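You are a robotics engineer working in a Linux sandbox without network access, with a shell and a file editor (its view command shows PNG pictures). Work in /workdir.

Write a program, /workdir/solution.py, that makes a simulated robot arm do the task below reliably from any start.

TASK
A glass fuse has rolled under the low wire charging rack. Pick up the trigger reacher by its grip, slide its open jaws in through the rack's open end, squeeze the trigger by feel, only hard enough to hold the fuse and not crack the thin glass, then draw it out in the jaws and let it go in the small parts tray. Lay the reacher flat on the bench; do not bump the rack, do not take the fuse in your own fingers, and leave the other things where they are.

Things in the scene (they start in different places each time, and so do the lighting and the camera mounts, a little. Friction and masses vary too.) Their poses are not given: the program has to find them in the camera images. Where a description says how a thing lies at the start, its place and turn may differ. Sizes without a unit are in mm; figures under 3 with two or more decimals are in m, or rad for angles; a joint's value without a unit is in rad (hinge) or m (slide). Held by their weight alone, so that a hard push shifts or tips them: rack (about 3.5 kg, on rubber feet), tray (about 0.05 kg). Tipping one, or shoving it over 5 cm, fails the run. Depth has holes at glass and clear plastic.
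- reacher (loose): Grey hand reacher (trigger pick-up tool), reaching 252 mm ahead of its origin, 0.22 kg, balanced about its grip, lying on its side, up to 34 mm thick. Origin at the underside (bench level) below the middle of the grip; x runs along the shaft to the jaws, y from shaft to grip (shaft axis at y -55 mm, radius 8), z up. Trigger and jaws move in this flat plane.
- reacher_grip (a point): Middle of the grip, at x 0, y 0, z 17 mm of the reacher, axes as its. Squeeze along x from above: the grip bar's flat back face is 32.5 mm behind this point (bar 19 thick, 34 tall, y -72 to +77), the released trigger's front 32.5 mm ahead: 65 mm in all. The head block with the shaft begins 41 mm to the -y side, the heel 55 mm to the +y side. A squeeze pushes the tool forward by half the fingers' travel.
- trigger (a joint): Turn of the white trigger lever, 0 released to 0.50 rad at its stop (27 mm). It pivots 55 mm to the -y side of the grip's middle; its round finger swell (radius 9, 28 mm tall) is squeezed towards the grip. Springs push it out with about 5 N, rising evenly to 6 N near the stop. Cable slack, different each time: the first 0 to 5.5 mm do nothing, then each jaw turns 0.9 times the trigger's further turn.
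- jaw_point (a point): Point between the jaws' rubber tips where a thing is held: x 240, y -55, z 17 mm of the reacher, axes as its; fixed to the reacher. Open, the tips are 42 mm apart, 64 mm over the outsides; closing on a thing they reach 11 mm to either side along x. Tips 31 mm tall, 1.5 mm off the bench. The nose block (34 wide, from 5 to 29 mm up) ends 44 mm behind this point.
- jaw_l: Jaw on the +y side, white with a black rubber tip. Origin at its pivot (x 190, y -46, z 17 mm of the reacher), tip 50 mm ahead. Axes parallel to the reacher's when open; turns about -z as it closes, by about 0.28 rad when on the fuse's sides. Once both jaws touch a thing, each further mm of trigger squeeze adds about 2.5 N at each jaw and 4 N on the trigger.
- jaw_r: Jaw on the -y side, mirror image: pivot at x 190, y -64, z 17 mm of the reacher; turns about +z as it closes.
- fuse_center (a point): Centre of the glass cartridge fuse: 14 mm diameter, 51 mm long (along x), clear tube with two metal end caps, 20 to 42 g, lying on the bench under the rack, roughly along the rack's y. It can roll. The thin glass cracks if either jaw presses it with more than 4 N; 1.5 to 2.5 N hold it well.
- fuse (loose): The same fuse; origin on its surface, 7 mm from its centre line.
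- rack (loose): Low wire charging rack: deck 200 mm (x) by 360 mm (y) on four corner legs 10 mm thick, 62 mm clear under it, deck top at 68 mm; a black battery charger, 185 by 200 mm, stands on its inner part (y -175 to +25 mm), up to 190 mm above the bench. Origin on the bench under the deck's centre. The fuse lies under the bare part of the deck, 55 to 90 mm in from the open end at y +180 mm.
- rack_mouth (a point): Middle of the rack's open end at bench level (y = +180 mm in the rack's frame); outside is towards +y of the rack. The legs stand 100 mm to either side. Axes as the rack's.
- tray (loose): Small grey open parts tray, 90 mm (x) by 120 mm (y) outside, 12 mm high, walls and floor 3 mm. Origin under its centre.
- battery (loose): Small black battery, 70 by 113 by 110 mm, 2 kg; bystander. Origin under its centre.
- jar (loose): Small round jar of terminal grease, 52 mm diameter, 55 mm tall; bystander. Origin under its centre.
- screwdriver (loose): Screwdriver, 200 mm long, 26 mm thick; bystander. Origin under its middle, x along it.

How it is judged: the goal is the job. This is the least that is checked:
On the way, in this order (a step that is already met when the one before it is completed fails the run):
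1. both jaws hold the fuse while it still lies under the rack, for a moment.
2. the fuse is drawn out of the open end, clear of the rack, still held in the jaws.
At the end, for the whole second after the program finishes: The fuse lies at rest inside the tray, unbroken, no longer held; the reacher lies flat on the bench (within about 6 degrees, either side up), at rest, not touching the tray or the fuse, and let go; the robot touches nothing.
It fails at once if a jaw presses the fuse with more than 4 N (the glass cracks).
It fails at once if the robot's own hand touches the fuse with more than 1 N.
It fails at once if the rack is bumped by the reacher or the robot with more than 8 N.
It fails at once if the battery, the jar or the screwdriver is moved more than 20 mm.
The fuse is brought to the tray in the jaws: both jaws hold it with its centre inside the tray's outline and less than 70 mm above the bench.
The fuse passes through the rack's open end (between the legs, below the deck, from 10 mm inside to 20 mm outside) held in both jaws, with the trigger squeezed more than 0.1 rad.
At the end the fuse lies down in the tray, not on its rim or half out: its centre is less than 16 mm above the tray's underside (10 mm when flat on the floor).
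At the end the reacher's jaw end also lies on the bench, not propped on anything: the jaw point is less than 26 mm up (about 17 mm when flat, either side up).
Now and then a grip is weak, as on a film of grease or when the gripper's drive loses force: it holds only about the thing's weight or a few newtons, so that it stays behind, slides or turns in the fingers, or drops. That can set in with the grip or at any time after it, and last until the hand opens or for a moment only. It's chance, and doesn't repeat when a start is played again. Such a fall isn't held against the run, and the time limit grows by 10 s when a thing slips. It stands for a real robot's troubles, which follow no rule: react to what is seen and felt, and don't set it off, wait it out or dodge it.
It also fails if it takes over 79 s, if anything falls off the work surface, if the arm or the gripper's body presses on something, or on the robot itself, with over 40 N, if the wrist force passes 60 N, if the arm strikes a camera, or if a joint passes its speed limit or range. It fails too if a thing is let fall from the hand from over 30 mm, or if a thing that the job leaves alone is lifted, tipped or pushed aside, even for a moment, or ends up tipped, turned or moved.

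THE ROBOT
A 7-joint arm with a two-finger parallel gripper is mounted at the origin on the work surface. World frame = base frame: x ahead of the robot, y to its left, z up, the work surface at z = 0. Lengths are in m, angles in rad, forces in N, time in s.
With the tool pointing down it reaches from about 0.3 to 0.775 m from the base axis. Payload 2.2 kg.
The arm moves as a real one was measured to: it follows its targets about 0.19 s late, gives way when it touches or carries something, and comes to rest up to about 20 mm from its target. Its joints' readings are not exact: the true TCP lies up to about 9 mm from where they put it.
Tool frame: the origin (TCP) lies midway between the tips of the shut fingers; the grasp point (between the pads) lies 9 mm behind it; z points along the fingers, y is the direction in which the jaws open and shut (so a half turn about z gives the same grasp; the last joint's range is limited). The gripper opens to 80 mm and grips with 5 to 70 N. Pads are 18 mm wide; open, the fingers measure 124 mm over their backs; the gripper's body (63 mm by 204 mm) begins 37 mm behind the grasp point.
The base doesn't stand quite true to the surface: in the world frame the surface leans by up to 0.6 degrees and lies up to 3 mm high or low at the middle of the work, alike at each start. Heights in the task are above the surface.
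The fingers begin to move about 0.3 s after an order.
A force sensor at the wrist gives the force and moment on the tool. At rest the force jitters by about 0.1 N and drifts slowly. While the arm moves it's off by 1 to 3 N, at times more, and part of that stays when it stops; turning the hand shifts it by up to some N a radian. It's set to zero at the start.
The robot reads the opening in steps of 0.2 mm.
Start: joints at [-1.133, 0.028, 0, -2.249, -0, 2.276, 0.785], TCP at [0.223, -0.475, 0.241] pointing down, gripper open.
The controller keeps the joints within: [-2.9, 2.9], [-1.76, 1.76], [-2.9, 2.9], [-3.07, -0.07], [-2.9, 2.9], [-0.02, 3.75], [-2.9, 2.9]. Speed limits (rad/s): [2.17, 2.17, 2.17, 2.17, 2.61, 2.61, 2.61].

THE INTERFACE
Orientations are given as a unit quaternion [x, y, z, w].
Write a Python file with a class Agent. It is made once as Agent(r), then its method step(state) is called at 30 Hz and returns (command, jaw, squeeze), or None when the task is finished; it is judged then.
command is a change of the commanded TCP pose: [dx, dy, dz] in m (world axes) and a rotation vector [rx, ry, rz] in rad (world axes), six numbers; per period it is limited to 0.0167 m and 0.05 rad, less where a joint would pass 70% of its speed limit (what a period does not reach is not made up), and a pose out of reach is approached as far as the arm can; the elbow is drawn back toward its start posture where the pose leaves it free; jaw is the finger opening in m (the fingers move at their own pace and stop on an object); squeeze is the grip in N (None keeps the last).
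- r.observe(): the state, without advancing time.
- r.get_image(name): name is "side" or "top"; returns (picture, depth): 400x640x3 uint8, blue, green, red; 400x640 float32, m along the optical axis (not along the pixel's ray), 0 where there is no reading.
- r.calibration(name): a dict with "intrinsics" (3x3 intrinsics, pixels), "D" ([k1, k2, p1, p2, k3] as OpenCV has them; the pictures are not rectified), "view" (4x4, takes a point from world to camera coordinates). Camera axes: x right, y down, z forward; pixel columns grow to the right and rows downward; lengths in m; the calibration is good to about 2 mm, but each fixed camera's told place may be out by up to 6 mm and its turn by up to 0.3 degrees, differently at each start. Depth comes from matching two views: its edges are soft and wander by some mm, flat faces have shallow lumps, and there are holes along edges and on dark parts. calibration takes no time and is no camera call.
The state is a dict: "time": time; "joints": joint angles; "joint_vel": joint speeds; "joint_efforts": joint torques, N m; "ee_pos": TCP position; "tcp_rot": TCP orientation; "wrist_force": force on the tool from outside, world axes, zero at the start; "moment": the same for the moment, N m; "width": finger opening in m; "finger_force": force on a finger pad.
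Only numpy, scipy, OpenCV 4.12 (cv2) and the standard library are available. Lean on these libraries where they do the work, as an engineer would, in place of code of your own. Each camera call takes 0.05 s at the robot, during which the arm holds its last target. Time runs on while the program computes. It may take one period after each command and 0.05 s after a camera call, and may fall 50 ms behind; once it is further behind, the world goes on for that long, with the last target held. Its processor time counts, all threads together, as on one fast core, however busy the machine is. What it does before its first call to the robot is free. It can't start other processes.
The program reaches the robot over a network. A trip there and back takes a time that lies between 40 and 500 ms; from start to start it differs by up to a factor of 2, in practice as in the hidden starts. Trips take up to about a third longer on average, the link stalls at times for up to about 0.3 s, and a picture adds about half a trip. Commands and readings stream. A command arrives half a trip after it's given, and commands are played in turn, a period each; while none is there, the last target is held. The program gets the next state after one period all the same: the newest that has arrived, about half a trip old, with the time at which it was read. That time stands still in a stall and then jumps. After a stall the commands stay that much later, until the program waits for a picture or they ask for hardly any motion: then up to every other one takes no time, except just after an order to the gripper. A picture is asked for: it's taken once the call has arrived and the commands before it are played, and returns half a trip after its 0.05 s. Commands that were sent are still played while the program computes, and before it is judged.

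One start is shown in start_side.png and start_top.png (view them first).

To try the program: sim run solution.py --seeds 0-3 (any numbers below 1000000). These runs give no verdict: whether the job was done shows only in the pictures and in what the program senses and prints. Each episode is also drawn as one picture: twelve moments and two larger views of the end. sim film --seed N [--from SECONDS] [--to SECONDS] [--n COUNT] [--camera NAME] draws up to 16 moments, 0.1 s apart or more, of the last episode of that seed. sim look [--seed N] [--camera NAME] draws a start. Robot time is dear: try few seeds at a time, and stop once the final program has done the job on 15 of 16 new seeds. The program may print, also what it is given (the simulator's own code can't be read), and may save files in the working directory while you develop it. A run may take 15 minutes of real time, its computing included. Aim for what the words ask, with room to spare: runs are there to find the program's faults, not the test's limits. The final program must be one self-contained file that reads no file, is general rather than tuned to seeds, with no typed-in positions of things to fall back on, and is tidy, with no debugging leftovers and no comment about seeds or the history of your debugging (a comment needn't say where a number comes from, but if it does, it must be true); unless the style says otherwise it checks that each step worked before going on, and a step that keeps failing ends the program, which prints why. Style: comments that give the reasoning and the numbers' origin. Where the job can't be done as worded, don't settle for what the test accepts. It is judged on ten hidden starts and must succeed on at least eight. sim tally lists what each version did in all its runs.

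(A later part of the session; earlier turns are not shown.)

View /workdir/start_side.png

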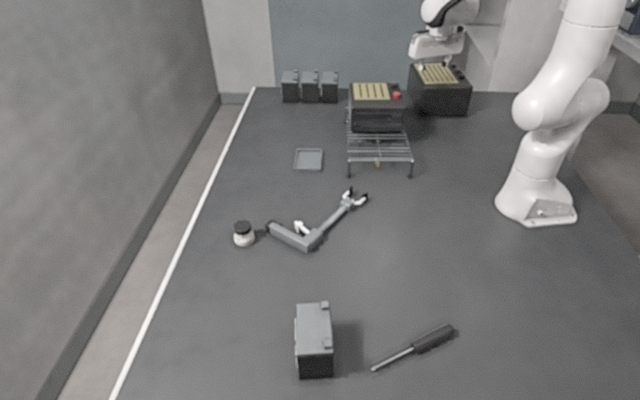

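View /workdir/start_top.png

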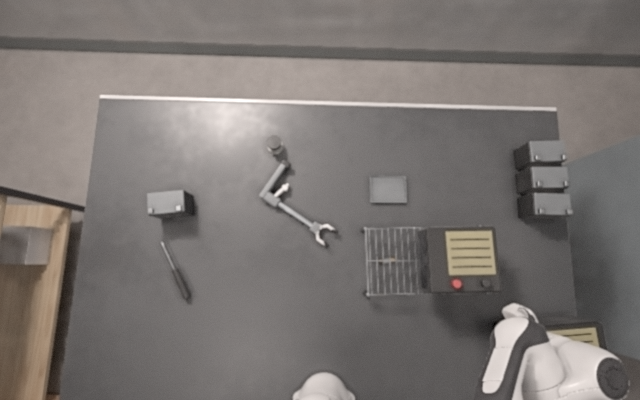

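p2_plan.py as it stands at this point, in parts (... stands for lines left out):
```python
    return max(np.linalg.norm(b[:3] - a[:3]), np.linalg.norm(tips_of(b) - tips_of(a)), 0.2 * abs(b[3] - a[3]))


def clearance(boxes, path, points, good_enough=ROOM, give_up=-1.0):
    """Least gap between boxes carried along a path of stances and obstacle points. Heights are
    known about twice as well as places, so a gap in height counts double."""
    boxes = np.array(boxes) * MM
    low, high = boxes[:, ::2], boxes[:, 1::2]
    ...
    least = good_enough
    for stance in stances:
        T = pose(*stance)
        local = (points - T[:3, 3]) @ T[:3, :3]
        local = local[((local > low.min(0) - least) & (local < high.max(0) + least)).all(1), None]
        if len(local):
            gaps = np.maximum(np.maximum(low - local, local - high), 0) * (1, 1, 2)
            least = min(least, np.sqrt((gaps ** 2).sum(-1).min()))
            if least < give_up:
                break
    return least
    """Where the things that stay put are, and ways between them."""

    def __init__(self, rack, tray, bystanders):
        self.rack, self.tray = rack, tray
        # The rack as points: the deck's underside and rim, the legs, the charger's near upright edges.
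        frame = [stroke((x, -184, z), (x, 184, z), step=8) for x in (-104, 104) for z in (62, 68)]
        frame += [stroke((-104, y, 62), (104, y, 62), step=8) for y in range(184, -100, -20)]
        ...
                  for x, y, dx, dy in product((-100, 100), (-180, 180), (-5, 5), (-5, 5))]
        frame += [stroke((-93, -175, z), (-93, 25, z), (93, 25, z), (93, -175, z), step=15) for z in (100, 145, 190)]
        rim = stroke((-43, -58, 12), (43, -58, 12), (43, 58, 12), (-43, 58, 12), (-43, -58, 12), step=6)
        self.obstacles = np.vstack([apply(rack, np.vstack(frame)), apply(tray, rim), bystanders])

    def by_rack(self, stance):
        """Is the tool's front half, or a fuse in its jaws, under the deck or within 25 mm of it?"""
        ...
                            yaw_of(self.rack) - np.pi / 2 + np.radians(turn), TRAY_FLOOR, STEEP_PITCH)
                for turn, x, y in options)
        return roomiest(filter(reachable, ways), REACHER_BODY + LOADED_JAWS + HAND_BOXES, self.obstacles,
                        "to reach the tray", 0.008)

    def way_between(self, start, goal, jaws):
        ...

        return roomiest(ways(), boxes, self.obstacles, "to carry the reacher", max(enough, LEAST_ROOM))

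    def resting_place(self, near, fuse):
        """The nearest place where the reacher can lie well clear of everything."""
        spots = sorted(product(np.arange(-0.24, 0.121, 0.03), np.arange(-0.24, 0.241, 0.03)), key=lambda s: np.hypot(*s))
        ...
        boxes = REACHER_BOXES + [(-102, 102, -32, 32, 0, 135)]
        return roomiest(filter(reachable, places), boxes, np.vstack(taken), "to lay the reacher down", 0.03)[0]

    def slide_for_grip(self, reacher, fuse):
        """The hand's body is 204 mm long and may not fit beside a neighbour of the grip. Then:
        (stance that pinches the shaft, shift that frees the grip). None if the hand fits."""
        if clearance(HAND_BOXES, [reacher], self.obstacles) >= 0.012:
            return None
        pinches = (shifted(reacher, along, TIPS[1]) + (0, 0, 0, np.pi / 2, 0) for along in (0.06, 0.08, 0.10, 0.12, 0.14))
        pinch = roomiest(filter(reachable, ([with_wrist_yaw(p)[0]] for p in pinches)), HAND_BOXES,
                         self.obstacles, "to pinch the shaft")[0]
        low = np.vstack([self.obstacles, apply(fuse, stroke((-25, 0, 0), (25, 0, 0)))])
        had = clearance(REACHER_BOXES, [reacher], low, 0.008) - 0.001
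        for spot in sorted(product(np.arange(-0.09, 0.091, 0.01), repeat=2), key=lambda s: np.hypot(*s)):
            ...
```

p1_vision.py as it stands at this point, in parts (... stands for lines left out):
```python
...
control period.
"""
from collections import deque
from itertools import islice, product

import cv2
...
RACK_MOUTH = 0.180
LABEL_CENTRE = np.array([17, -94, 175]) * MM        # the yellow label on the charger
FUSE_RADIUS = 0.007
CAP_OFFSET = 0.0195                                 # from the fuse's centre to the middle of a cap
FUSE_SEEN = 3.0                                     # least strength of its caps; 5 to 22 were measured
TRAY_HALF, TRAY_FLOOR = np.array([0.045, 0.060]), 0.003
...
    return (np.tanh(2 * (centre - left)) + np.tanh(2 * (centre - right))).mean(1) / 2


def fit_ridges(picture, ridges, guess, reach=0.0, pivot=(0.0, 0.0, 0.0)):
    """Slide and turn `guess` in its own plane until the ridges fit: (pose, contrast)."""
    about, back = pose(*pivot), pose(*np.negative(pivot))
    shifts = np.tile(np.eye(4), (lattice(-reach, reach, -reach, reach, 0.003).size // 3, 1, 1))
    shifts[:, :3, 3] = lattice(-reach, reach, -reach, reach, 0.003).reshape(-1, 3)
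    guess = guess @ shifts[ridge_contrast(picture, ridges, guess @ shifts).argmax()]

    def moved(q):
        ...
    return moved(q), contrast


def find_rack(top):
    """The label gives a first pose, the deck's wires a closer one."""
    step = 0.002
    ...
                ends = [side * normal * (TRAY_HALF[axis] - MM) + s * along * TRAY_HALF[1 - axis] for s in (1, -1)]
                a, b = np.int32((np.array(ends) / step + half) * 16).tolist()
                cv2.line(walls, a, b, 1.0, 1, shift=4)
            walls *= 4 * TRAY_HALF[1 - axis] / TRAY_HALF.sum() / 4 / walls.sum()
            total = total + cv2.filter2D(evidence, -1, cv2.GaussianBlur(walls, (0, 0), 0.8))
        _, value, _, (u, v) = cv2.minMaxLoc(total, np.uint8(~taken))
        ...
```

```bash
cd /workdir; python3 - <<'E'
s=open('p2_plan.py').read()
s=s.replace('''    """Least gap between boxes carried along a path of stances and obstacle points. Heights are
    known about twice as well as places, so a gap in height counts double."""''','''    """Least gap between boxes carried along a path of stances and obstacle points (x, y, z, factor
    on gaps to it). Heights are known about twice as well as places, so a gap in height counts double."""''')
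s=s.replace('''        local = (points - T[:3, 3]) @ T[:3, :3]
        local = local[((local > low.min(0) - least) & (local < high.max(0) + least)).all(1), None]
        if len(local):
            gaps = np.maximum(np.maximum(low - local, local - high), 0) * (1, 1, 2)
            least = min(least, np.sqrt((gaps ** 2).sum(-1).min()))
''','''        local = (points[:, :3] - T[:3, 3]) @ T[:3, :3]
        near = ((local > low.min(0) - least) & (local < high.max(0) + least)).all(1)
        if near.any():
            gaps = np.maximum(np.maximum(low - local[near, None], local[near, None] - high), 0) * (1, 1, 2)
            least = min(least, (np.sqrt((gaps ** 2).sum(-1).min(1)) * points[near, 3]).min())
''')
s=s.replace('''def clearance(''','''def obstacle(points, factor=1.0):
    return np.c_[points, np.full(len(points), factor)]


def clearance(''',1)
s=s.replace('''        self.obstacles = np.vstack([apply(rack, np.vstack(frame)), apply(tray, rim), bystanders])
''','''        # Brushing the tray does no harm, so less room will do there.
        self.obstacles = np.vstack([obstacle(apply(rack, np.vstack(frame))), obstacle(bystanders),
                                    obstacle(apply(tray, rim), 1.7)])
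''').replace("self.rack, self.tray = rack, tray\n","self.rack, self.tray, self.bystanders = rack, tray, bystanders\n")
s=s.replace('"to reach the tray", 0.008)','"to reach the tray")')
a=s.index('    def resting_place');b=s.index('    def slide_for_grip')
s=s[:a]+'''    def footprints(self, fuse):
        """All that the reacher must not be left on, against or under, flattened onto the bench."""
        points = [self.obstacles[:, :3], apply(self.tray, lattice(-0.04, 0.04, -0.05, 0.05, 0.02).reshape(-1, 3))]
        if fuse is not None:
            points.append(apply(fuse, FUSE_AXIS))
        return obstacle(np.vstack(points) * (1, 1, 0) + (0, 0, 0.01))

    def resting_place(self, near, fuse):
        """The nearest place where the reacher can lie, and the hand let go, 30 mm from everything."""
        spots = sorted(product(np.arange(-0.24, 0.121, 0.03), np.arange(-0.24, 0.241, 0.03)),
                       key=lambda spot: np.hypot(*spot))
        places = ([shifted(np.r_[near[:2], 0, near[3], 0], *spot)] for spot in spots)
        boxes = REACHER_BOXES + [(-102, 102, -32, 32, 0, 135)]
        return roomiest(filter(reachable, places), boxes, self.footprints(fuse), "to lay the reacher down", 0.03)[0]

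'''+s[b:]
s=s.replace("apply(fuse, stroke((-25, 0, 0), (25, 0, 0)))","obstacle(apply(fuse, FUSE_AXIS))")
s=s.replace('''        pinches = (shifted(reacher, along, TIPS[1]) + (0, 0, 0, np.pi / 2, 0) for along in (0.06, 0.08, 0.10, 0.12, 0.14))
''','''        pinches = (shifted(reacher, along, TIPS[1]) + (0, 0, 0, np.pi / 2, 0)
                   for along in (0.06, 0.08, 0.10, 0.12, 0.14))
''')
open('p2_plan.py','w').write(s)

s=open('p1_vision.py').read()
s=s.replace("CAP_OFFSET = ","FUSE_AXIS = stroke((-25, 0, 0), (25, 0, 0), step=10)\nCAP_OFFSET = ",1)
s=s.replace('''def find_rack(''','''def find_jaws(top, expected, turn):
    """The reacher's front half, which the arm does not hide, near its expected pose:
    (how far the jaws are ahead, to the left and above it, contrast)."""
    front = Ridges((12, (110, -55, 20), (162, -55, 20)), *jaw_lines(turn))
    seen, contrast = fit_ridges(top, front, expected, 0.024, (0.2, -0.055, 0))
    ahead, left, _ = apply(np.linalg.inv(expected) @ seen, TIPS) - TIPS
    # The depth's soft edges make the small nose block read about 2 mm low.
    nose = apply(seen, lattice(0.172, 0.192, -0.064, -0.046, 0.003, 0.027))
    return np.array([ahead, left, np.median(top.sample(top.height(), nose) - nose[..., 2])]), contrast


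def find_rack(''',1)
s=s.replace('''    shifts = np.tile(np.eye(4), (lattice(-reach, reach, -reach, reach, 0.003).size // 3, 1, 1))
    shifts[:, :3, 3] = lattice(-reach, reach, -reach, reach, 0.003).reshape(-1, 3)
''','''    shifts = np.array([pose(*shift) for shift in lattice(-reach, reach, -reach, reach, 0.003).reshape(-1, 3)])
''').replace('def fit_ridges(picture, ridges, guess, reach=0.0, pivot=(0.0, 0.0, 0.0)):','def fit_ridges(picture, ridges, guess, reach, pivot):')
s=s.replace("walls *= 4 * TRAY_HALF[1 - axis] / TRAY_HALF.sum() / 4 / walls.sum()","walls *= TRAY_HALF[1 - axis] / TRAY_HALF.sum() / walls.sum()")
open('p1_vision.py','w').write(s)

s=open('p3_ctl.py').read()
s=s[:s.index('class Agent:')]+'''class Agent:
    def __init__(self, robot):
        self.top, self.side = Camera(robot, "top"), Camera(robot, "side")
        self.arm = None
        self.states = deque(maxlen=8)       # the latest distinct readings, newest first
        self.jaw, self.squeeze = OPEN, 20.0
        self.offset = np.zeros(2)           # where the hand is seen, minus the joints' reading
        self.seat = np.eye(4)               # how the reacher sits in the hand, beyond the model
        self.travel = 0.0                   # of the trigger
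        self.holding = False                # the reacher is in the hand
        self.watching = False               # and its grip is being checked in every period
        self.spring = None                  # while the fuse is held: the trigger's force without it
        self.scene = self.reacher = self.fuse = self.stance = None
        self.job = self.run()

    def step(self, state):
        if self.arm is None:
            self.arm = Arm(state)
        else:
            self.arm.read(state)
        if self.arm.fresh:
            self.states.appendleft(state)
        try:
            next(self.job)
        except StopIteration:
            return None
        return self.arm.command(), self.jaw, self.squeeze

    def say(self, text):
        print(f"{self.arm.time:5.1f} s  {text}")

    # ---- sensing

    def recent(self, key, count=4):
        return np.array([state[key] for state in islice(self.states, count)])

    def mean(self, key, count=4):
        return self.recent(key, count).mean(0)

    def in_hand(self):
        """The reacher's pose in the TCP's frame; it swings about the pad on the grip bar."""
        back = RELEASED / 2
        return (np.linalg.inv(HAND) @ pose(self.travel / 2 - back, yaw=SWING * self.travel)
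                @ pose(back) @ self.seat)

    def tool(self):
        """The reacher's pose now, going by the joints."""
        return pose(*self.offset) @ self.arm.tcp @ self.in_hand()

    def rebase(self):
        """After the model has changed: the stance that the present goal now stands for."""
        self.stance = stance_of(pose(*self.offset) @ self.arm.goal @ self.in_hand())

    def check_grip(self):
        """The trigger's spring keeps about 5 N on the pads for as long as the tool is between them."""
        force = self.recent("finger_force", 5).max()
        if force < 3.0 or self.recent("width", 5).min() > CARRYING + 0.0015:
            raise GripLost(f"the grip has gone slack ({force:.1f} N)")
        if self.spring is not None and force < self.spring + 1.0:
            raise FuseMissed("the jaws have lost the fuse")

    def pushed_up(self, newtons):
        """A test for the upward force having risen by `newtons` from now."""
        start = self.mean("wrist_force", 8)[2]
        return lambda: self.mean("wrist_force", 3)[2] - start > newtons

    def look(self):
        """A top picture with the arm at rest, and whether it has tied the hand to the camera's world."""
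        picture = self.top.shoot()
        yield from self.wait(DT)
        seen = find_wrist_cap(picture, self.arm.tcp)
        if seen is not None:
            self.offset = seen
            self.rebase()
        return picture, seen is not None

    def look_at_jaws(self):
        """Find the jaws in the picture and correct the reacher's seat in the hand."""
        yield from self.settle(0.005)
        picture, _ = yield from self.look()
        error, contrast = find_jaws(picture, self.tool(), 0.02 if self.spring is None else 0.28)
        # The limits are about twice the most that was seen with a sound grip.
        if contrast < 0.4 or (abs(error) > (0.012, 0.024, 0.011)).any():
            raise GripLost("the reacher has moved in the fingers")
        swing = error[1] / TIPS[0]
        self.seat = self.seat @ pose(error[0] + swing * TIPS[1], yaw=swing)
        self.rebase()
        return picture

    def lies_as_expected(self, picture, tolerance):
        """Is the reacher flat on the bench where it is thought to be?"""
        error, contrast = find_jaws(picture, self.reacher, 0.0)
        return contrast > 0.4 and (abs(error) < (tolerance, tolerance, 0.011)).all()

    def locate_fuse(self, picture):
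        """Where it last was if it is still there, else anywhere on the bench; False if nowhere."""
        rack, turns = self.scene.rack, np.radians(np.arange(-90, 90, 6))
        near = pose(*self.fuse[:2, 3], FUSE_RADIUS, yaw_of(self.fuse))
        here, strength = find_fuse(picture, rack, near, (-0.03, 0.03, -0.04, 0.04), turns)
        elsewhere, rival = find_fuse(picture, rack, pose(z=FUSE_RADIUS), BENCH, turns)
        # Over the whole bench, chance patterns were measured at up to 4.3.
        if rival > max(5.0, strength / 0.6):
            self.fuse = elsewhere
        elif strength > FUSE_SEEN:
            self.fuse = here
        else:
            return False
        return True

    def fuse_in_tray(self):
        """Against a wall, its centre is 10 mm within the tray's outline, or else 7 mm beyond it."""
        centre = apply(np.linalg.inv(self.scene.tray), self.fuse[:3, 3])
        return (abs(centre[:2]) < TRAY_HALF).all()

    # ---- moving

    def hold(self, stance):
        """One period with `stance` as the goal."""
        self.stance = stance
        self.arm.goal = pose(*-self.offset) @ pose(*stance) @ np.linalg.inv(self.in_hand())
        yield
        if self.watching:
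            self.check_grip()

    def wait(self, seconds, until=lambda: False):
        for _ in range(max(1, round(seconds / DT))):
            yield from self.hold(self.stance)
            if until():
                return True
        return False

    def move(self, goal, speed, stop=lambda: False):
        """A straight move with a smooth start and end; True if `stop` cut it short."""
        start = self.stance
        length = path_length(start, goal)
        if length < 0.0002:
            return False
        # Short moves are limited by an acceleration of 1 m/s^2.
        count = int(max(length / speed, np.sqrt(6 * length)) / DT) + 1
        for u in np.arange(1, count + 1) / count:
            yield from self.hold(start + (goal - start) * u * u * (3 - 2 * u))
            if stop():
                return True
        return False

    def settle(self, tolerance, stop=lambda: False):
        """Wait for the commands under way, then until the arm has arrived; True if stopped."""
        if not (yield from self.wait(self.arm.lag * DT, stop)):
            yield from self.wait(1.2, lambda: self.arm.error() < tolerance or stop())
        return stop()

    def set_jaw(self, opening, speed):
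        """Work the trigger while the hand turns so that the tool stays put."""
        for self.jaw in np.linspace(self.jaw, opening, int(abs(opening - self.jaw) / speed / DT) + 2)[1:]:
            self.travel = RELEASED - self.jaw
            yield from self.hold(self.stance)

    def lift(self):
        """Up to travelling height, if the tips are below it."""
        if tips_of(self.stance)[2] < TRAVEL_HEIGHT - 0.004:
            height = TRAVEL_HEIGHT if self.scene.by_rack(at_height(self.stance)) else OPEN_HEIGHT
            yield from self.move(at_height(self.stance, height), 0.04)
            yield from self.settle(0.006)

    def withdraw(self):
        yield from self.lift()
        yield from self.move(self.scene.outside(self.stance), SLOW)

    def carry_to(self, goal):
        """Out from under the rack if need be, then to `goal`."""
        yield from self.withdraw()
        jaws = OPEN_JAWS if self.spring is None else LOADED_JAWS
        for stance in self.scene.way_between(self.stance, goal, jaws)[1:]:
            yield from self.move(stance, BRISK)

    def touch_down(self, floor, pitch):
        """Lower the tips until they just touch a floor of that height. It has to be light: a few
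        tenths of a newton there roll the tool in the fingers. The commands still under way take
        the hand 2 to 3 mm further; there it stays."""
        yield from self.move(at_height(self.stance, floor + 0.013, pitch), 0.03)
        yield from self.settle(0.003)
        # The wrist's force is too rough for this. 0.25 N at the tips are 0.06 N m of moment, and
        # while the fingers hold a set opening, their force changes sooner still. The untouched
        # values are read while the first commands are on their way, when the arm is at its calmest.
        right = -pose(yaw=self.stance[3])[:3, 1]
        for period in count():
            if period <= self.arm.lag:
                moment, force = self.mean("moment", 5) @ right, self.mean("finger_force")
            elif self.mean("moment", 3) @ right - moment > 0.06 or abs(self.mean("finger_force", 2) - force) > 0.06:
                break
            if tips_of(self.stance)[2] < floor - 0.016:
                raise GripLost("the tips did not meet the bench")
            yield from self.hold(shifted(self.stance, up=-0.0055 * DT))
        self.seat[2, 3] += floor + 0.001 - apply(self.tool(), TIPS)[2]
        self.arm.adapting = False
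        self.rebase()

    def lower_hand(self, stance, moved=False):
        """Bring the open hand down round a part of the reacher. It crosses over at its present
        height, which clears the charger at the start and the battery always."""
        yield from self.move(np.r_[stance[:2], max(self.stance[2], ABOVE_ALL), stance[3:]], FAST)
        yield from self.settle(0.02)
        picture, tied = yield from self.look()
        if not tied:
            raise GripLost("the wrist is not to be seen")
        if moved and not self.lies_as_expected(picture, 0.01):
            raise GripLost("the reacher did not follow the hand")
        yield from self.move(shifted(stance, up=0.04), BRISK)
        yield from self.settle(0.003)
        blocked = self.pushed_up(5.0)
        if (yield from self.move(stance, 0.045, blocked)) or (yield from self.settle(0.004, blocked)):
            self.stance = np.r_[stance[:2], self.tool()[2, 3], stance[3:]]
            raise GripLost("a finger came down on the reacher")

    def open_and_rise(self):
        self.holding = self.watching = self.arm.adapting = False
        self.spring, self.jaw, self.squeeze = None, OPEN, 20.0
        yield from self.wait(2.5, lambda: self.mean("width", 2) > OPEN - 0.004)
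        self.arm.adapting, self.arm.load = True, 0.0
        self.seat, self.travel = np.eye(4), 0.0
        self.rebase()
        yield from self.move(np.r_[self.stance[:2], max(self.stance[2], ABOVE_ALL), self.stance[3:]], BRISK)

    # ---- the steps

    def survey(self):
        top, side = self.top.shoot(), self.side.shoot()
        rack = find_rack(top)
        self.reacher = find_reacher(top, rack)
        self.fuse, strength = find_fuse(top, rack, rack @ pose(z=FUSE_RADIUS), (-0.085, 0.085, 0.06, 0.16),
                                        np.radians(np.arange(30, 151, 6)))
        if strength < FUSE_SEEN:
            raise Failure("the fuse is not to be seen under the rack")
        self.scene = Scene(rack, find_tray([top, side], rack, self.reacher), find_bystanders(top, rack, self.reacher))

    def slide_reacher(self, pinch, shift):
        self.say("sliding the reacher by its shaft to make room at the grip")
        yield from self.lower_hand(pinch)
        self.arm.adapting, self.jaw, self.squeeze = False, 0.0, 25.0
        yield from self.wait(2.0, lambda: self.mean("finger_force", 2) > 15)
        self.arm.adapting = True
        if abs(self.mean("width", 1) - 0.016) > 0.004:      # the shaft's diameter
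            raise GripLost("the fingers did not close on the shaft")
        start = self.tool()[:2, 3]
        yield from self.move(pinch + shift, SLOW)
        yield from self.settle(0.008)
        self.reacher = pose(*(self.tool()[:2, 3] - start)) @ self.reacher
        yield from self.open_and_rise()

    def take_reacher(self):
        slide = self.scene.slide_for_grip(stance_of(self.reacher), self.fuse)
        if slide:
            yield from self.slide_reacher(*slide)
        yield from self.lower_hand(stance_of(self.reacher), moved=bool(slide))
        empty = self.mean("wrist_force", 8)[2]
        self.arm.adapting, self.squeeze = False, 10.0
        for self.jaw in np.linspace(RELEASED + 0.005, CARRYING, 9):     # slowly for the last 8 mm
            yield from self.wait(DT)
        yield from self.wait(1.5, lambda: self.recent("width").max() < CARRYING + 0.0006)
        self.arm.adapting = True
        width, force = self.mean("width", 1), self.mean("finger_force", 2)
        if abs(width - CARRYING) > 0.001 or not 3.5 < force < 8.0:
            raise GripLost(f"the trigger is not held as it should be ({width / MM:.1f} mm, {force:.1f} N)")
        self.holding, self.watching, self.arm.load = True, True, REACHER_WEIGHT
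        self.travel = RELEASED - CARRYING
        self.rebase()
        # Straight up first: pitching at once would press the tips on the bench.
        yield from self.move(shifted(self.stance, up=0.008), SLOW)
        yield from self.lift()
        if not (yield from self.wait(0.6, lambda: empty - self.mean("wrist_force", 6)[2] > 0.4 * REACHER_WEIGHT)):
            raise GripLost("the reacher has stayed on the bench")
        self.say("holding the reacher")

    def squeeze_on_fuse(self):
        """The gripper's own force limit stops the squeeze, so the link's delay cannot overdo it."""
        self.squeeze = 7.5
        yield from self.set_jaw(BEFORE_FUSE, 0.014)
        yield from self.wait(1.5, lambda: self.recent("width").max() < BEFORE_FUSE + 0.0006)
        # The spring should give 5.5 N here, and 0.2 N more where the jaws meet the fuse. The tips'
        # drag on the bench can falsify the reading, hence the bounds.
        spring = float(np.clip(self.mean("finger_force"), 5.0, 5.8)) + 0.2
        self.squeeze = spring + HOLD_FORCE

        def firm():
            return self.recent("finger_force", 3).min() > spring + 0.7 * HOLD_FORCE

        while self.jaw > EMPTY - 0.002 and not firm():
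            self.jaw -= 0.006 * DT
            # The order runs ahead of the fingers, so the hand only turns for the typical travel.
            self.travel = RELEASED - max(self.jaw, 0.045)
            yield from self.hold(self.stance)
        yield from self.wait(1.2, firm)
        yield from self.wait(0.2)
        self.arm.adapting = True
        width, force = self.mean("width", 2), self.mean("finger_force", 2)
        if width > BEFORE_FUSE + 0.001:
            raise GripLost(f"the trigger would not go in ({width / MM:.1f} mm, {force:.1f} N)")
        if not firm() or width < EMPTY:
            raise FuseMissed(f"the jaws closed on nothing ({width / MM:.1f} mm, {force:.1f} N)")
        # Only a little further than the fingers are, so that they cannot snap shut after a slip.
        self.jaw, self.travel, self.spring = width - 0.0005, RELEASED - width, spring
        self.rebase()
        self.say(f"holding the fuse with about {(force - spring) * 2.5 / 4:.1f} N a jaw")

    def fetch_fuse(self):
        yield from self.carry_to(self.scene.way_to_fuse(self.fuse)[0])
        self.locate_fuse((yield from self.look_at_jaws()))
        outside, above, down = self.scene.way_to_fuse(self.fuse)
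        if path_length(self.stance, outside) > 0.04:        # it has rolled since
            yield from self.carry_to(outside)
        yield from self.move(outside, SLOW)
        yield from self.move(above, SLOW)
        yield from self.touch_down(0.0, down[4])
        yield from self.squeeze_on_fuse()
        yield from self.withdraw()
        yield from self.check_load()

    def check_load(self):
        picture = yield from self.look_at_jaws()
        _, strength = find_fuse(picture, self.scene.rack, self.tool() @ pose(*TIPS[:2], FUSE_RADIUS),
                                (-0.025, 0.025, -0.008, 0.008), np.radians(np.arange(-12, 13, 6)))
        if strength < FUSE_SEEN:
            raise FuseMissed("the fuse is not to be seen in the jaws")

    def deliver_fuse(self):
        outside, above, down = self.scene.way_to_tray()
        yield from self.carry_to(outside)
        yield from self.check_load()
        yield from self.move(outside, SLOW)
        yield from self.move(above, SLOW)
        yield from self.touch_down(TRAY_FLOOR, down[4])
        self.spring, self.fuse = None, pose(*tips_of(self.stance)[:2], FUSE_RADIUS, self.stance[3])
        # 8 mm of trigger free the fuse by 6 mm a side; wider, the jaws would near the tray's walls.
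        yield from self.set_jaw(self.jaw + 0.008, 0.012)
        yield from self.wait(1.5, lambda: self.mean("width", 2) > self.jaw - 0.0006)
        self.say("let the fuse go")
        self.arm.adapting = True
        # That touch was the fuse's, with its weight on the tool: no guide for the empty jaws.
        self.seat[2, 3] = 0.0
        self.rebase()
        yield from self.withdraw()
        yield from self.set_jaw(CARRYING, 0.03)

    def carry_to_rest(self):
        place = self.scene.resting_place(self.scene.outside(self.stance), None if self.spring else self.fuse)
        yield from self.carry_to(at_height(place, OPEN_HEIGHT))
        return place

    def put_down(self, place):
        yield from self.move(shifted(place, up=0.010), SLOW)
        yield from self.settle(0.006)
        self.watching = False
        landed = self.pushed_up(0.7 * REACHER_WEIGHT)
        while not landed() and self.stance[2] > -0.018:
            yield from self.hold(shifted(self.stance, up=-0.015 * DT))
        # Take back what was commanded beyond the touch.
        self.stance = np.r_[place[:2], self.tool()[2, 3], place[3:]]
        self.reacher = pose(*place)
        yield from self.open_and_rise()

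    def let_go(self):
        """Lay the reacher down if it is still in the fingers; either way end with the hand clear."""
        self.watching, self.arm.adapting = False, True
        if self.holding and self.mean("finger_force") > 0.8:
            yield from self.put_down((yield from self.carry_to_rest()))
        else:
            yield from self.open_and_rise()

    def recover(self, trouble):
        """Get back to where the job can go on, and see how things lie now."""
        if isinstance(trouble, FuseMissed):
            self.spring, self.arm.adapting = None, True
            yield from self.set_jaw(CARRYING, 0.03)
            self.seat[2, 3] = 0.0       # the last touch may have been false
            self.rebase()
            yield from self.withdraw()
            if self.locate_fuse((yield from self.look_at_jaws())):
                return
        yield from self.let_go()
        # Up and round to the left, close in, the arm hides none of the work.
        bearing = max(np.arctan2(self.stance[1], self.stance[0]), 0.0) + 0.75
        yield from self.move(np.r_[0.42 * np.cos(bearing), 0.42 * np.sin(bearing), 0.2, bearing - np.pi / 2, 0], FAST)
        yield from self.settle(0.03)
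        top, side, rack = self.top.shoot(), self.side.shoot(), self.scene.rack
        self.reacher = find_reacher(top, rack)
        # A slipping tool may have shoved the light tray.
        self.scene = Scene(rack, find_tray([top, side], rack, self.reacher), self.scene.bystanders)
        if not self.locate_fuse(top):
            raise Failure("the fuse is nowhere to be seen")

    def work(self):
        """Do whatever is left of the job."""
        if not self.fuse_in_tray():
            if not self.holding:
                yield from self.take_reacher()
            yield from self.fetch_fuse()
            yield from self.deliver_fuse()
        elif not self.holding:
            if clearance(REACHER_BOXES, [stance_of(self.reacher)], self.scene.footprints(self.fuse)) > 0.008:
                return
            yield from self.take_reacher()
        place = yield from self.carry_to_rest()
        if not (self.locate_fuse(self.top.shoot()) and self.fuse_in_tray()):
            raise FuseMissed("the fuse is not to be seen in the tray")
        yield from self.put_down(place)
        yield from self.settle(0.02)
        picture = self.top.shoot()
        if not (self.lies_as_expected(picture, 0.022) and self.locate_fuse(picture) and self.fuse_in_tray()):
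            raise GripLost("the reacher and the fuse are not both to be seen where they were put")

    def run(self):
        self.rebase()
        trouble = None
        for _ in range(ATTEMPTS):
            try:
                if self.scene is None:
                    self.survey()
                elif trouble:
                    yield from self.recover(trouble)
                yield from self.work()
                self.say("done: the fuse is in the tray and the reacher on the bench")
                return
            except Failure as error:
                trouble = error
                self.say(f"trouble: {error}")
        self.say(f"giving up after {ATTEMPTS} attempts: {trouble}")
        if self.holding:
            try:
                yield from self.let_go()
            except Failure as error:
                self.say(f"keeping hold of the reacher: {error}")
'''
s=s.replace("ATTEMPTS = 4","ABOVE_ALL = 0.12        # the fingertips then pass 22 mm over the battery\nATTEMPTS = 5")
s=s.replace('''        count = int(max(length / speed, np.sqrt(6 * length)) / DT) + 1
        for u in np.arange(1, count + 1) / count:''','''        periods = int(max(length / speed, np.sqrt(6 * length)) / DT) + 1
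        for u in np.arange(1, periods + 1) / periods:''').replace("key, count=4","key, number=4").replace("self.states, count","self.states, number").replace("self.recent(key, count)","self.recent(key, number)")
open('p3_ctl.py','w').write(s)
s=open('p1_vision.py').read().replace("import islice,","import count, islice,");open('p1_vision.py','w').write(s)

s=open('dev_tail.py').read()
s=s.replace("_A=Agent\n","""_A=Agent
_fj=find_jaws
def find_jaws(*a):
    e,c=_fj(*a);print('          jaws',np.round(e*1e3),round(float(c),2));return e,c
""")
s+='''    def touch_down(s,floor,pitch):
        z=s.seat[2,3];yield from super().touch_down(floor,pitch);s.say('  touch %.1f pitch %.2f'%((z-s.seat[2,3])*1e3,pitch))
'''
open('dev_tail.py','w').write(s)
E
sh mk.sh; python3 tp.py 2>&1| cut -c1-170 | awk '{$2=$3=$4=$5=$6=""; print}'; sim run dev.py --seeds 12-19 | grep -v drawn
```

```text
0      slide None out 30 fuse 20 12 tray 15 -72 [ 9. -0.] len 89 232 161 [0. 0.02 0. 0.02 0.01 0.01] 0.03
1      slide None out 30 fuse 20 0 tray 15 -73 [ 9. -0.] len 232 175 131 [0. 0. 0. 0.02 0. 0.01] 0.02
2      slide None out 30 fuse 20 0 tray 15 -73 [ 0. -0.] len 137 265 131 [0. 0. 0. 0. 0. 0.01] 0.02
3      slide None out 30 fuse 20 0 tray 17 -84 [0. 0.] len 217 316 135 [0. 0. 0. 0. 0.01 0.01] 0.02
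4      slide [-0.02 -0.04] out 30 fuse 20 0 tray 18 -86 [ 0. -0.] len 223 281 135 [0.01 0. 0. 0. 0. 0.01] 0.02
5      slide None out 30 fuse 20 0 tray 14 -88 [ 0. -12.] len 233 135 131 [0. 0.01 0.01 0.01 0. 0.01] 0.02
6      slide None out 30 fuse 18 4 tray 17 -93 [0. 0.] len 154 52 131 [0. 0.01 0. 0. 0. 0.01] 0.02
7      slide None out 13 fuse 18 0 tray 16 -75 [ 9. -0.] len 78 228 329 [0. 0. 0. 0.01 0.01 0.04] 0.02
8      slide None out 30 fuse 20 0 tray 15 -70 [9. 0.] len 246 153 135 [0. 0.01 0. 0.01 0. 0.01] 0.02
9      slide None out 30 fuse 20 0 tray 16 -96 [ -0. -12.] len 122 367 313 [0. 0. 0. 0. 0.01 0.03] 0.02
10      slide [-0.01 -0.03] out 30 fuse 20 0 tray 16 -86 [-0. -0.] len 232 242 131 [0.01 0. 0. 0. 0. 0.01] 0.02
11      slide None out 30 fuse 20 0 tray 17 -95 [ 0. -0.] len 244 144 131 [0. 0.01 0. 0. 0. 0.01] 0.02
12      slide None out 30 fuse 20 8 tray 15 -69 [9. 0.] len 62 228 145 [0. 0.01 0. 0.02 0. 0.01] 0.01
13      slide [-0. -0.04] out 24 fuse 20 0 tray 14 -61 [ 9. -12.] len 250 86 22 [0.01 0. 0. 0.25 0. 0. ] 0.02
14      slide None out 30 fuse 20 0 tray 17 -95 [-0. 0.] len 175 332 135 [0. 0. 0. 0. 0.01 0.01] 0.02
15      slide None out 30 fuse 20 0 tray 15 -72 [0. 0.] len 309 205 131 [0. 0.01 0. 0. 0. 0.01] 0.02
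16      slide None out 30 fuse 21 0 tray 17 -92 [0. 0.] len 266 499 271 [0. 0. 0. 0. 0.03 0.03] 0.02
17      slide [-0. -0.04] out 30 fuse 20 0 tray 16 -80 [ 9. -12.] len 63 339 274 [0.01 0. 0. 0.05 0.02 0.02] 0.02
18      slide None out 23 fuse 20 0 tray 13 -60 [9. 0.] len 68 289 131 [0. 0. 0. 0.26 0. 0.01] 0.02
19      slide None out 30 fuse 20 0 tray 14 -64 [9. 0.] len 66 156 22 [0. 0. 0. 0.14 0. 0. ] 0.02
20      slide None out 30 fuse 21 0 tray 17 -88 [0. 0.] len 104 404 339 [0. 0. 0. 0. 0.02 0.04] 0.02
21      slide [-0.01 -0.02] out 30 fuse 20 0 tray 16 -74 [0. 0.] len 238 180 131 [0. 0.01 0. 0. 0. 0.01] 0.02
22      slide None out 30 fuse 20 0 tray 17 -80 [0. 0.] len 212 303 131 [0. 0.01 0. 0. 0.01 0.01] 0.02
23      slide None out 30 fuse 20 0 tray 17 -96 [-0. 0.] len 121 340 205 [0. 0. 0. 0. 0.01 0.02] 0.02
24      slide None out 30 fuse 20 0 tray 17 -90 [0. 0.] len 146 188 131 [0. 0.01 0. 0. 0. 0.01] 0.02
25      slide None out 30 fuse 20 0 tray 17 -84 [0. 0.] len 274 354 131 [0. 0. 0. 0. 0. 0.01] 0.02
26      slide None out 30 fuse 20 0 tray 17 -87 [ 0. -0.] len 208 301 131 [0. 0. 0. 0. 0.01 0.01] 0.02
27      slide None out 30 fuse 20 0 tray 18 -92 [0. 0.] len 110 365 131 [0. 0. 0. 0. 0.02 0.01] 0.02
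28      slide [-0.04 -0.01] out 25 fuse 20 0 tray 17 -93 [0. 0.] len 234 249 131 [0.01 0. 0. 0. 0. 0.01] 0.02
29      slide None out 30 fuse 20 0 tray 17 -80 [0. 0.] len 232 106 131 [0. 0.01 0. 0. 0. 0.01] 0.02
30      slide None out 30 fuse 20 0 tray 17 -89 [0. 0.] len 181 262 135 [0. 0. 0. 0. 0. 0.01] 0.02
31      slide None out 25 fuse 20 0 tray 17 -90 [0. 0.] len 197 321 161 [0. 0. 0. 0. 0.01 0.01] 0.02
seed 12: ran (36.96 s, 0.64 s of it while the program computed)
  peaks (forces smoothed over 0.04 s; joint_speed as a share of its limit): {'wrist_N': 3.7, 'joint_speed': 0.5}
  printed:
    log 91723575
      9.3 s  holding the reacher
              jaws [-1. -3. -1.] 0.83
     16.0 s    touch 0.4 pitch 0.04
     19.0 s  holding the fuse with about 2.0 N a jaw
              jaws [1. 1. 1.] 0.86
              jaws [-3.  2. -2.] 0.8
     27.9 s    touch 6.1 pitch 0.15
     29.0 s  let the fuse go
              jaws [0. 7. 1.] 0.84
     35.1 s  done: the fuse is in the tray and the reacher on the bench
    lag 11
seed 13: ran (38.63 s, 0.56 s of it while the program computed)
  peaks (forces smoothed over 0.04 s; joint_speed as a share of its limit): {'wrist_N': 2.88, 'joint_speed': 0.65}
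  printed:
    log 63534615
      9.2 s  holding the reacher
              jaws [-2. -3. -3.] 0.73
     15.6 s    touch 1.8 pitch 0.04
     19.2 s  holding the fuse with about 1.9 N a jaw
              jaws [ 1.  3. -0.] 0.77
              jaws [-2.  1.  1.] 0.82
     29.1 s    touch 3.6 pitch 0.15
     30.3 s  let the fuse go
              jaws [-1.  5. -1.] 0.82
     36.9 s  done: the fuse is in the tray and the reacher on the bench
    lag 13
seed 14: ran (50.54 s, 0.9 s of it while the program computed)
  peaks (forces smoothed over 0.04 s; joint_speed as a share of its limit): {'wrist_N': 3.77, 'joint_speed': 0.54}
  printed:
    log 80395847
      0.0 s  sliding the reacher by its shaft to make room at the grip
              jaws [ 1.  1. -1.] 0.9
     18.9 s  holding the reacher
              jaws [-0. -2. -3.] 0.87
     26.3 s    touch 3.3 pitch 0.04
     29.0 s  holding the fuse with about 2.0 N a jaw
              jaws [0. 0. 1.] 0.86
              jaws [-1.  0. -1.] 0.87
     39.5 s    touch 5.3 pitch 0.15
     40.7 s  let the fuse go
              jaws [-0.  7. -3.] 0.87
     48.7 s  done: the fuse is in the tray and the reacher on the bench
    lag 12
seed 15: ran (43.55 s, 0.6 s of it while the program computed)
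  peaks (forces smoothed over 0.04 s; joint_speed as a share of its limit): {'wrist_N': 2.93, 'joint_speed': 0.65}
  printed:
    log 5496135
     12.4 s  holding the reacher
              jaws [-1. -2.  3.] 0.75
     21.7 s    touch -1.2 pitch 0.10
     24.5 s  holding the fuse with about 1.9 N a jaw
              jaws [-0. -1.  1.] 0.78
              jaws [-2.  0. -1.] 0.72
     33.8 s    touch 1.4 pitch 0.15
     34.9 s  let the fuse go
              jaws [ 1. 10. -2.] 0.75
     41.6 s  done: the fuse is in the tray and the reacher on the bench
    lag 10
seed 16: ran (40.51 s, 0.52 s of it while the program computed)
  peaks (forces smoothed over 0.04 s; joint_speed as a share of its limit): {'wrist_N': 3.45, 'joint_speed': 0.41}
  printed:
    log 44513418
      8.5 s  holding the reacher
              jaws [ 1. -2. -4.] 0.84
     16.2 s    touch 2.6 pitch 0.04
     19.5 s  holding the fuse with about 1.9 N a jaw
              jaws [2. 3. 2.] 0.85
              jaws [-2.  1. -4.] 0.83
     30.2 s    touch 5.1 pitch 0.15
     31.3 s  let the fuse go
              jaws [0. 6. 0.] 0.85
     38.6 s  done: the fuse is in the tray and the reacher on the bench
    lag 11
seed 17: ran (37.33 s, 0.88 s of it while the program computed)
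  peaks (forces smoothed over 0.04 s; joint_speed as a share of its limit): {'wrist_N': 4.05, 'joint_speed': 0.39}
  printed:
    log 87606788
      9.8 s  holding the reacher
              jaws [-3. -3. -3.] 0.75
     16.7 s    touch 2.8 pitch 0.04
     19.8 s  holding the fuse with about 1.9 N a jaw
              jaws [ 0.  0. -0.] 0.74
              jaws [-4.  2. -4.] 0.79
     28.1 s    touch 6.9 pitch 0.15
     29.3 s  let the fuse go
              jaws [ 1.  8. -2.] 0.81
     35.3 s  done: the fuse is in the tray and the reacher on the bench
    lag 11
seed 18: ran (48.09 s, 0.62 s of it while the program computed)
  peaks (forces smoothed over 0.04 s; joint_speed as a share of its limit): {'wrist_N': 3.65, 'joint_speed': 0.55}
  printed:
    log 69739527
      0.0 s  sliding the reacher by its shaft to make room at the grip
              jaws [-2.  1. -0.] 0.82
     19.4 s  holding the reacher
              jaws [-4. -3. -5.] 0.87
     25.1 s    touch 3.3 pitch 0.04
     28.2 s  holding the fuse with about 2.0 N a jaw
              jaws [ 1.  3. -2.] 0.89
              jaws [-2.  1. -4.] 0.73
     38.0 s    touch 5.9 pitch 0.15
     39.0 s  let the fuse go
              jaws [0. 5. 1.] 0.9
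     46.2 s  done: the fuse is in the tray and the reacher on the bench
    lag 9
seed 19: ran (42.49 s, 0.71 s of it while the program computed)
  peaks (forces smoothed over 0.04 s; joint_speed as a share of its limit): {'wrist_N': 3.45, 'joint_speed': 0.49}
  printed:
    log 70972246
     10.7 s  holding the reacher
              jaws [-1. -1.  0.] 0.82
     17.1 s    touch 1.1 pitch 0.04
     20.1 s  holding the fuse with about 1.9 N a jaw
              jaws [ 0. -1. -2.] 0.84
              jaws [-1. -0. -0.] 0.87
     31.4 s    touch 5.2 pitch 0.15
     32.5 s  let the fuse go
              jaws [-1.  9.  1.] 0.85
     40.6 s  done: the fuse is in the tray and the reacher on the bench
    lag 10
8 run
```

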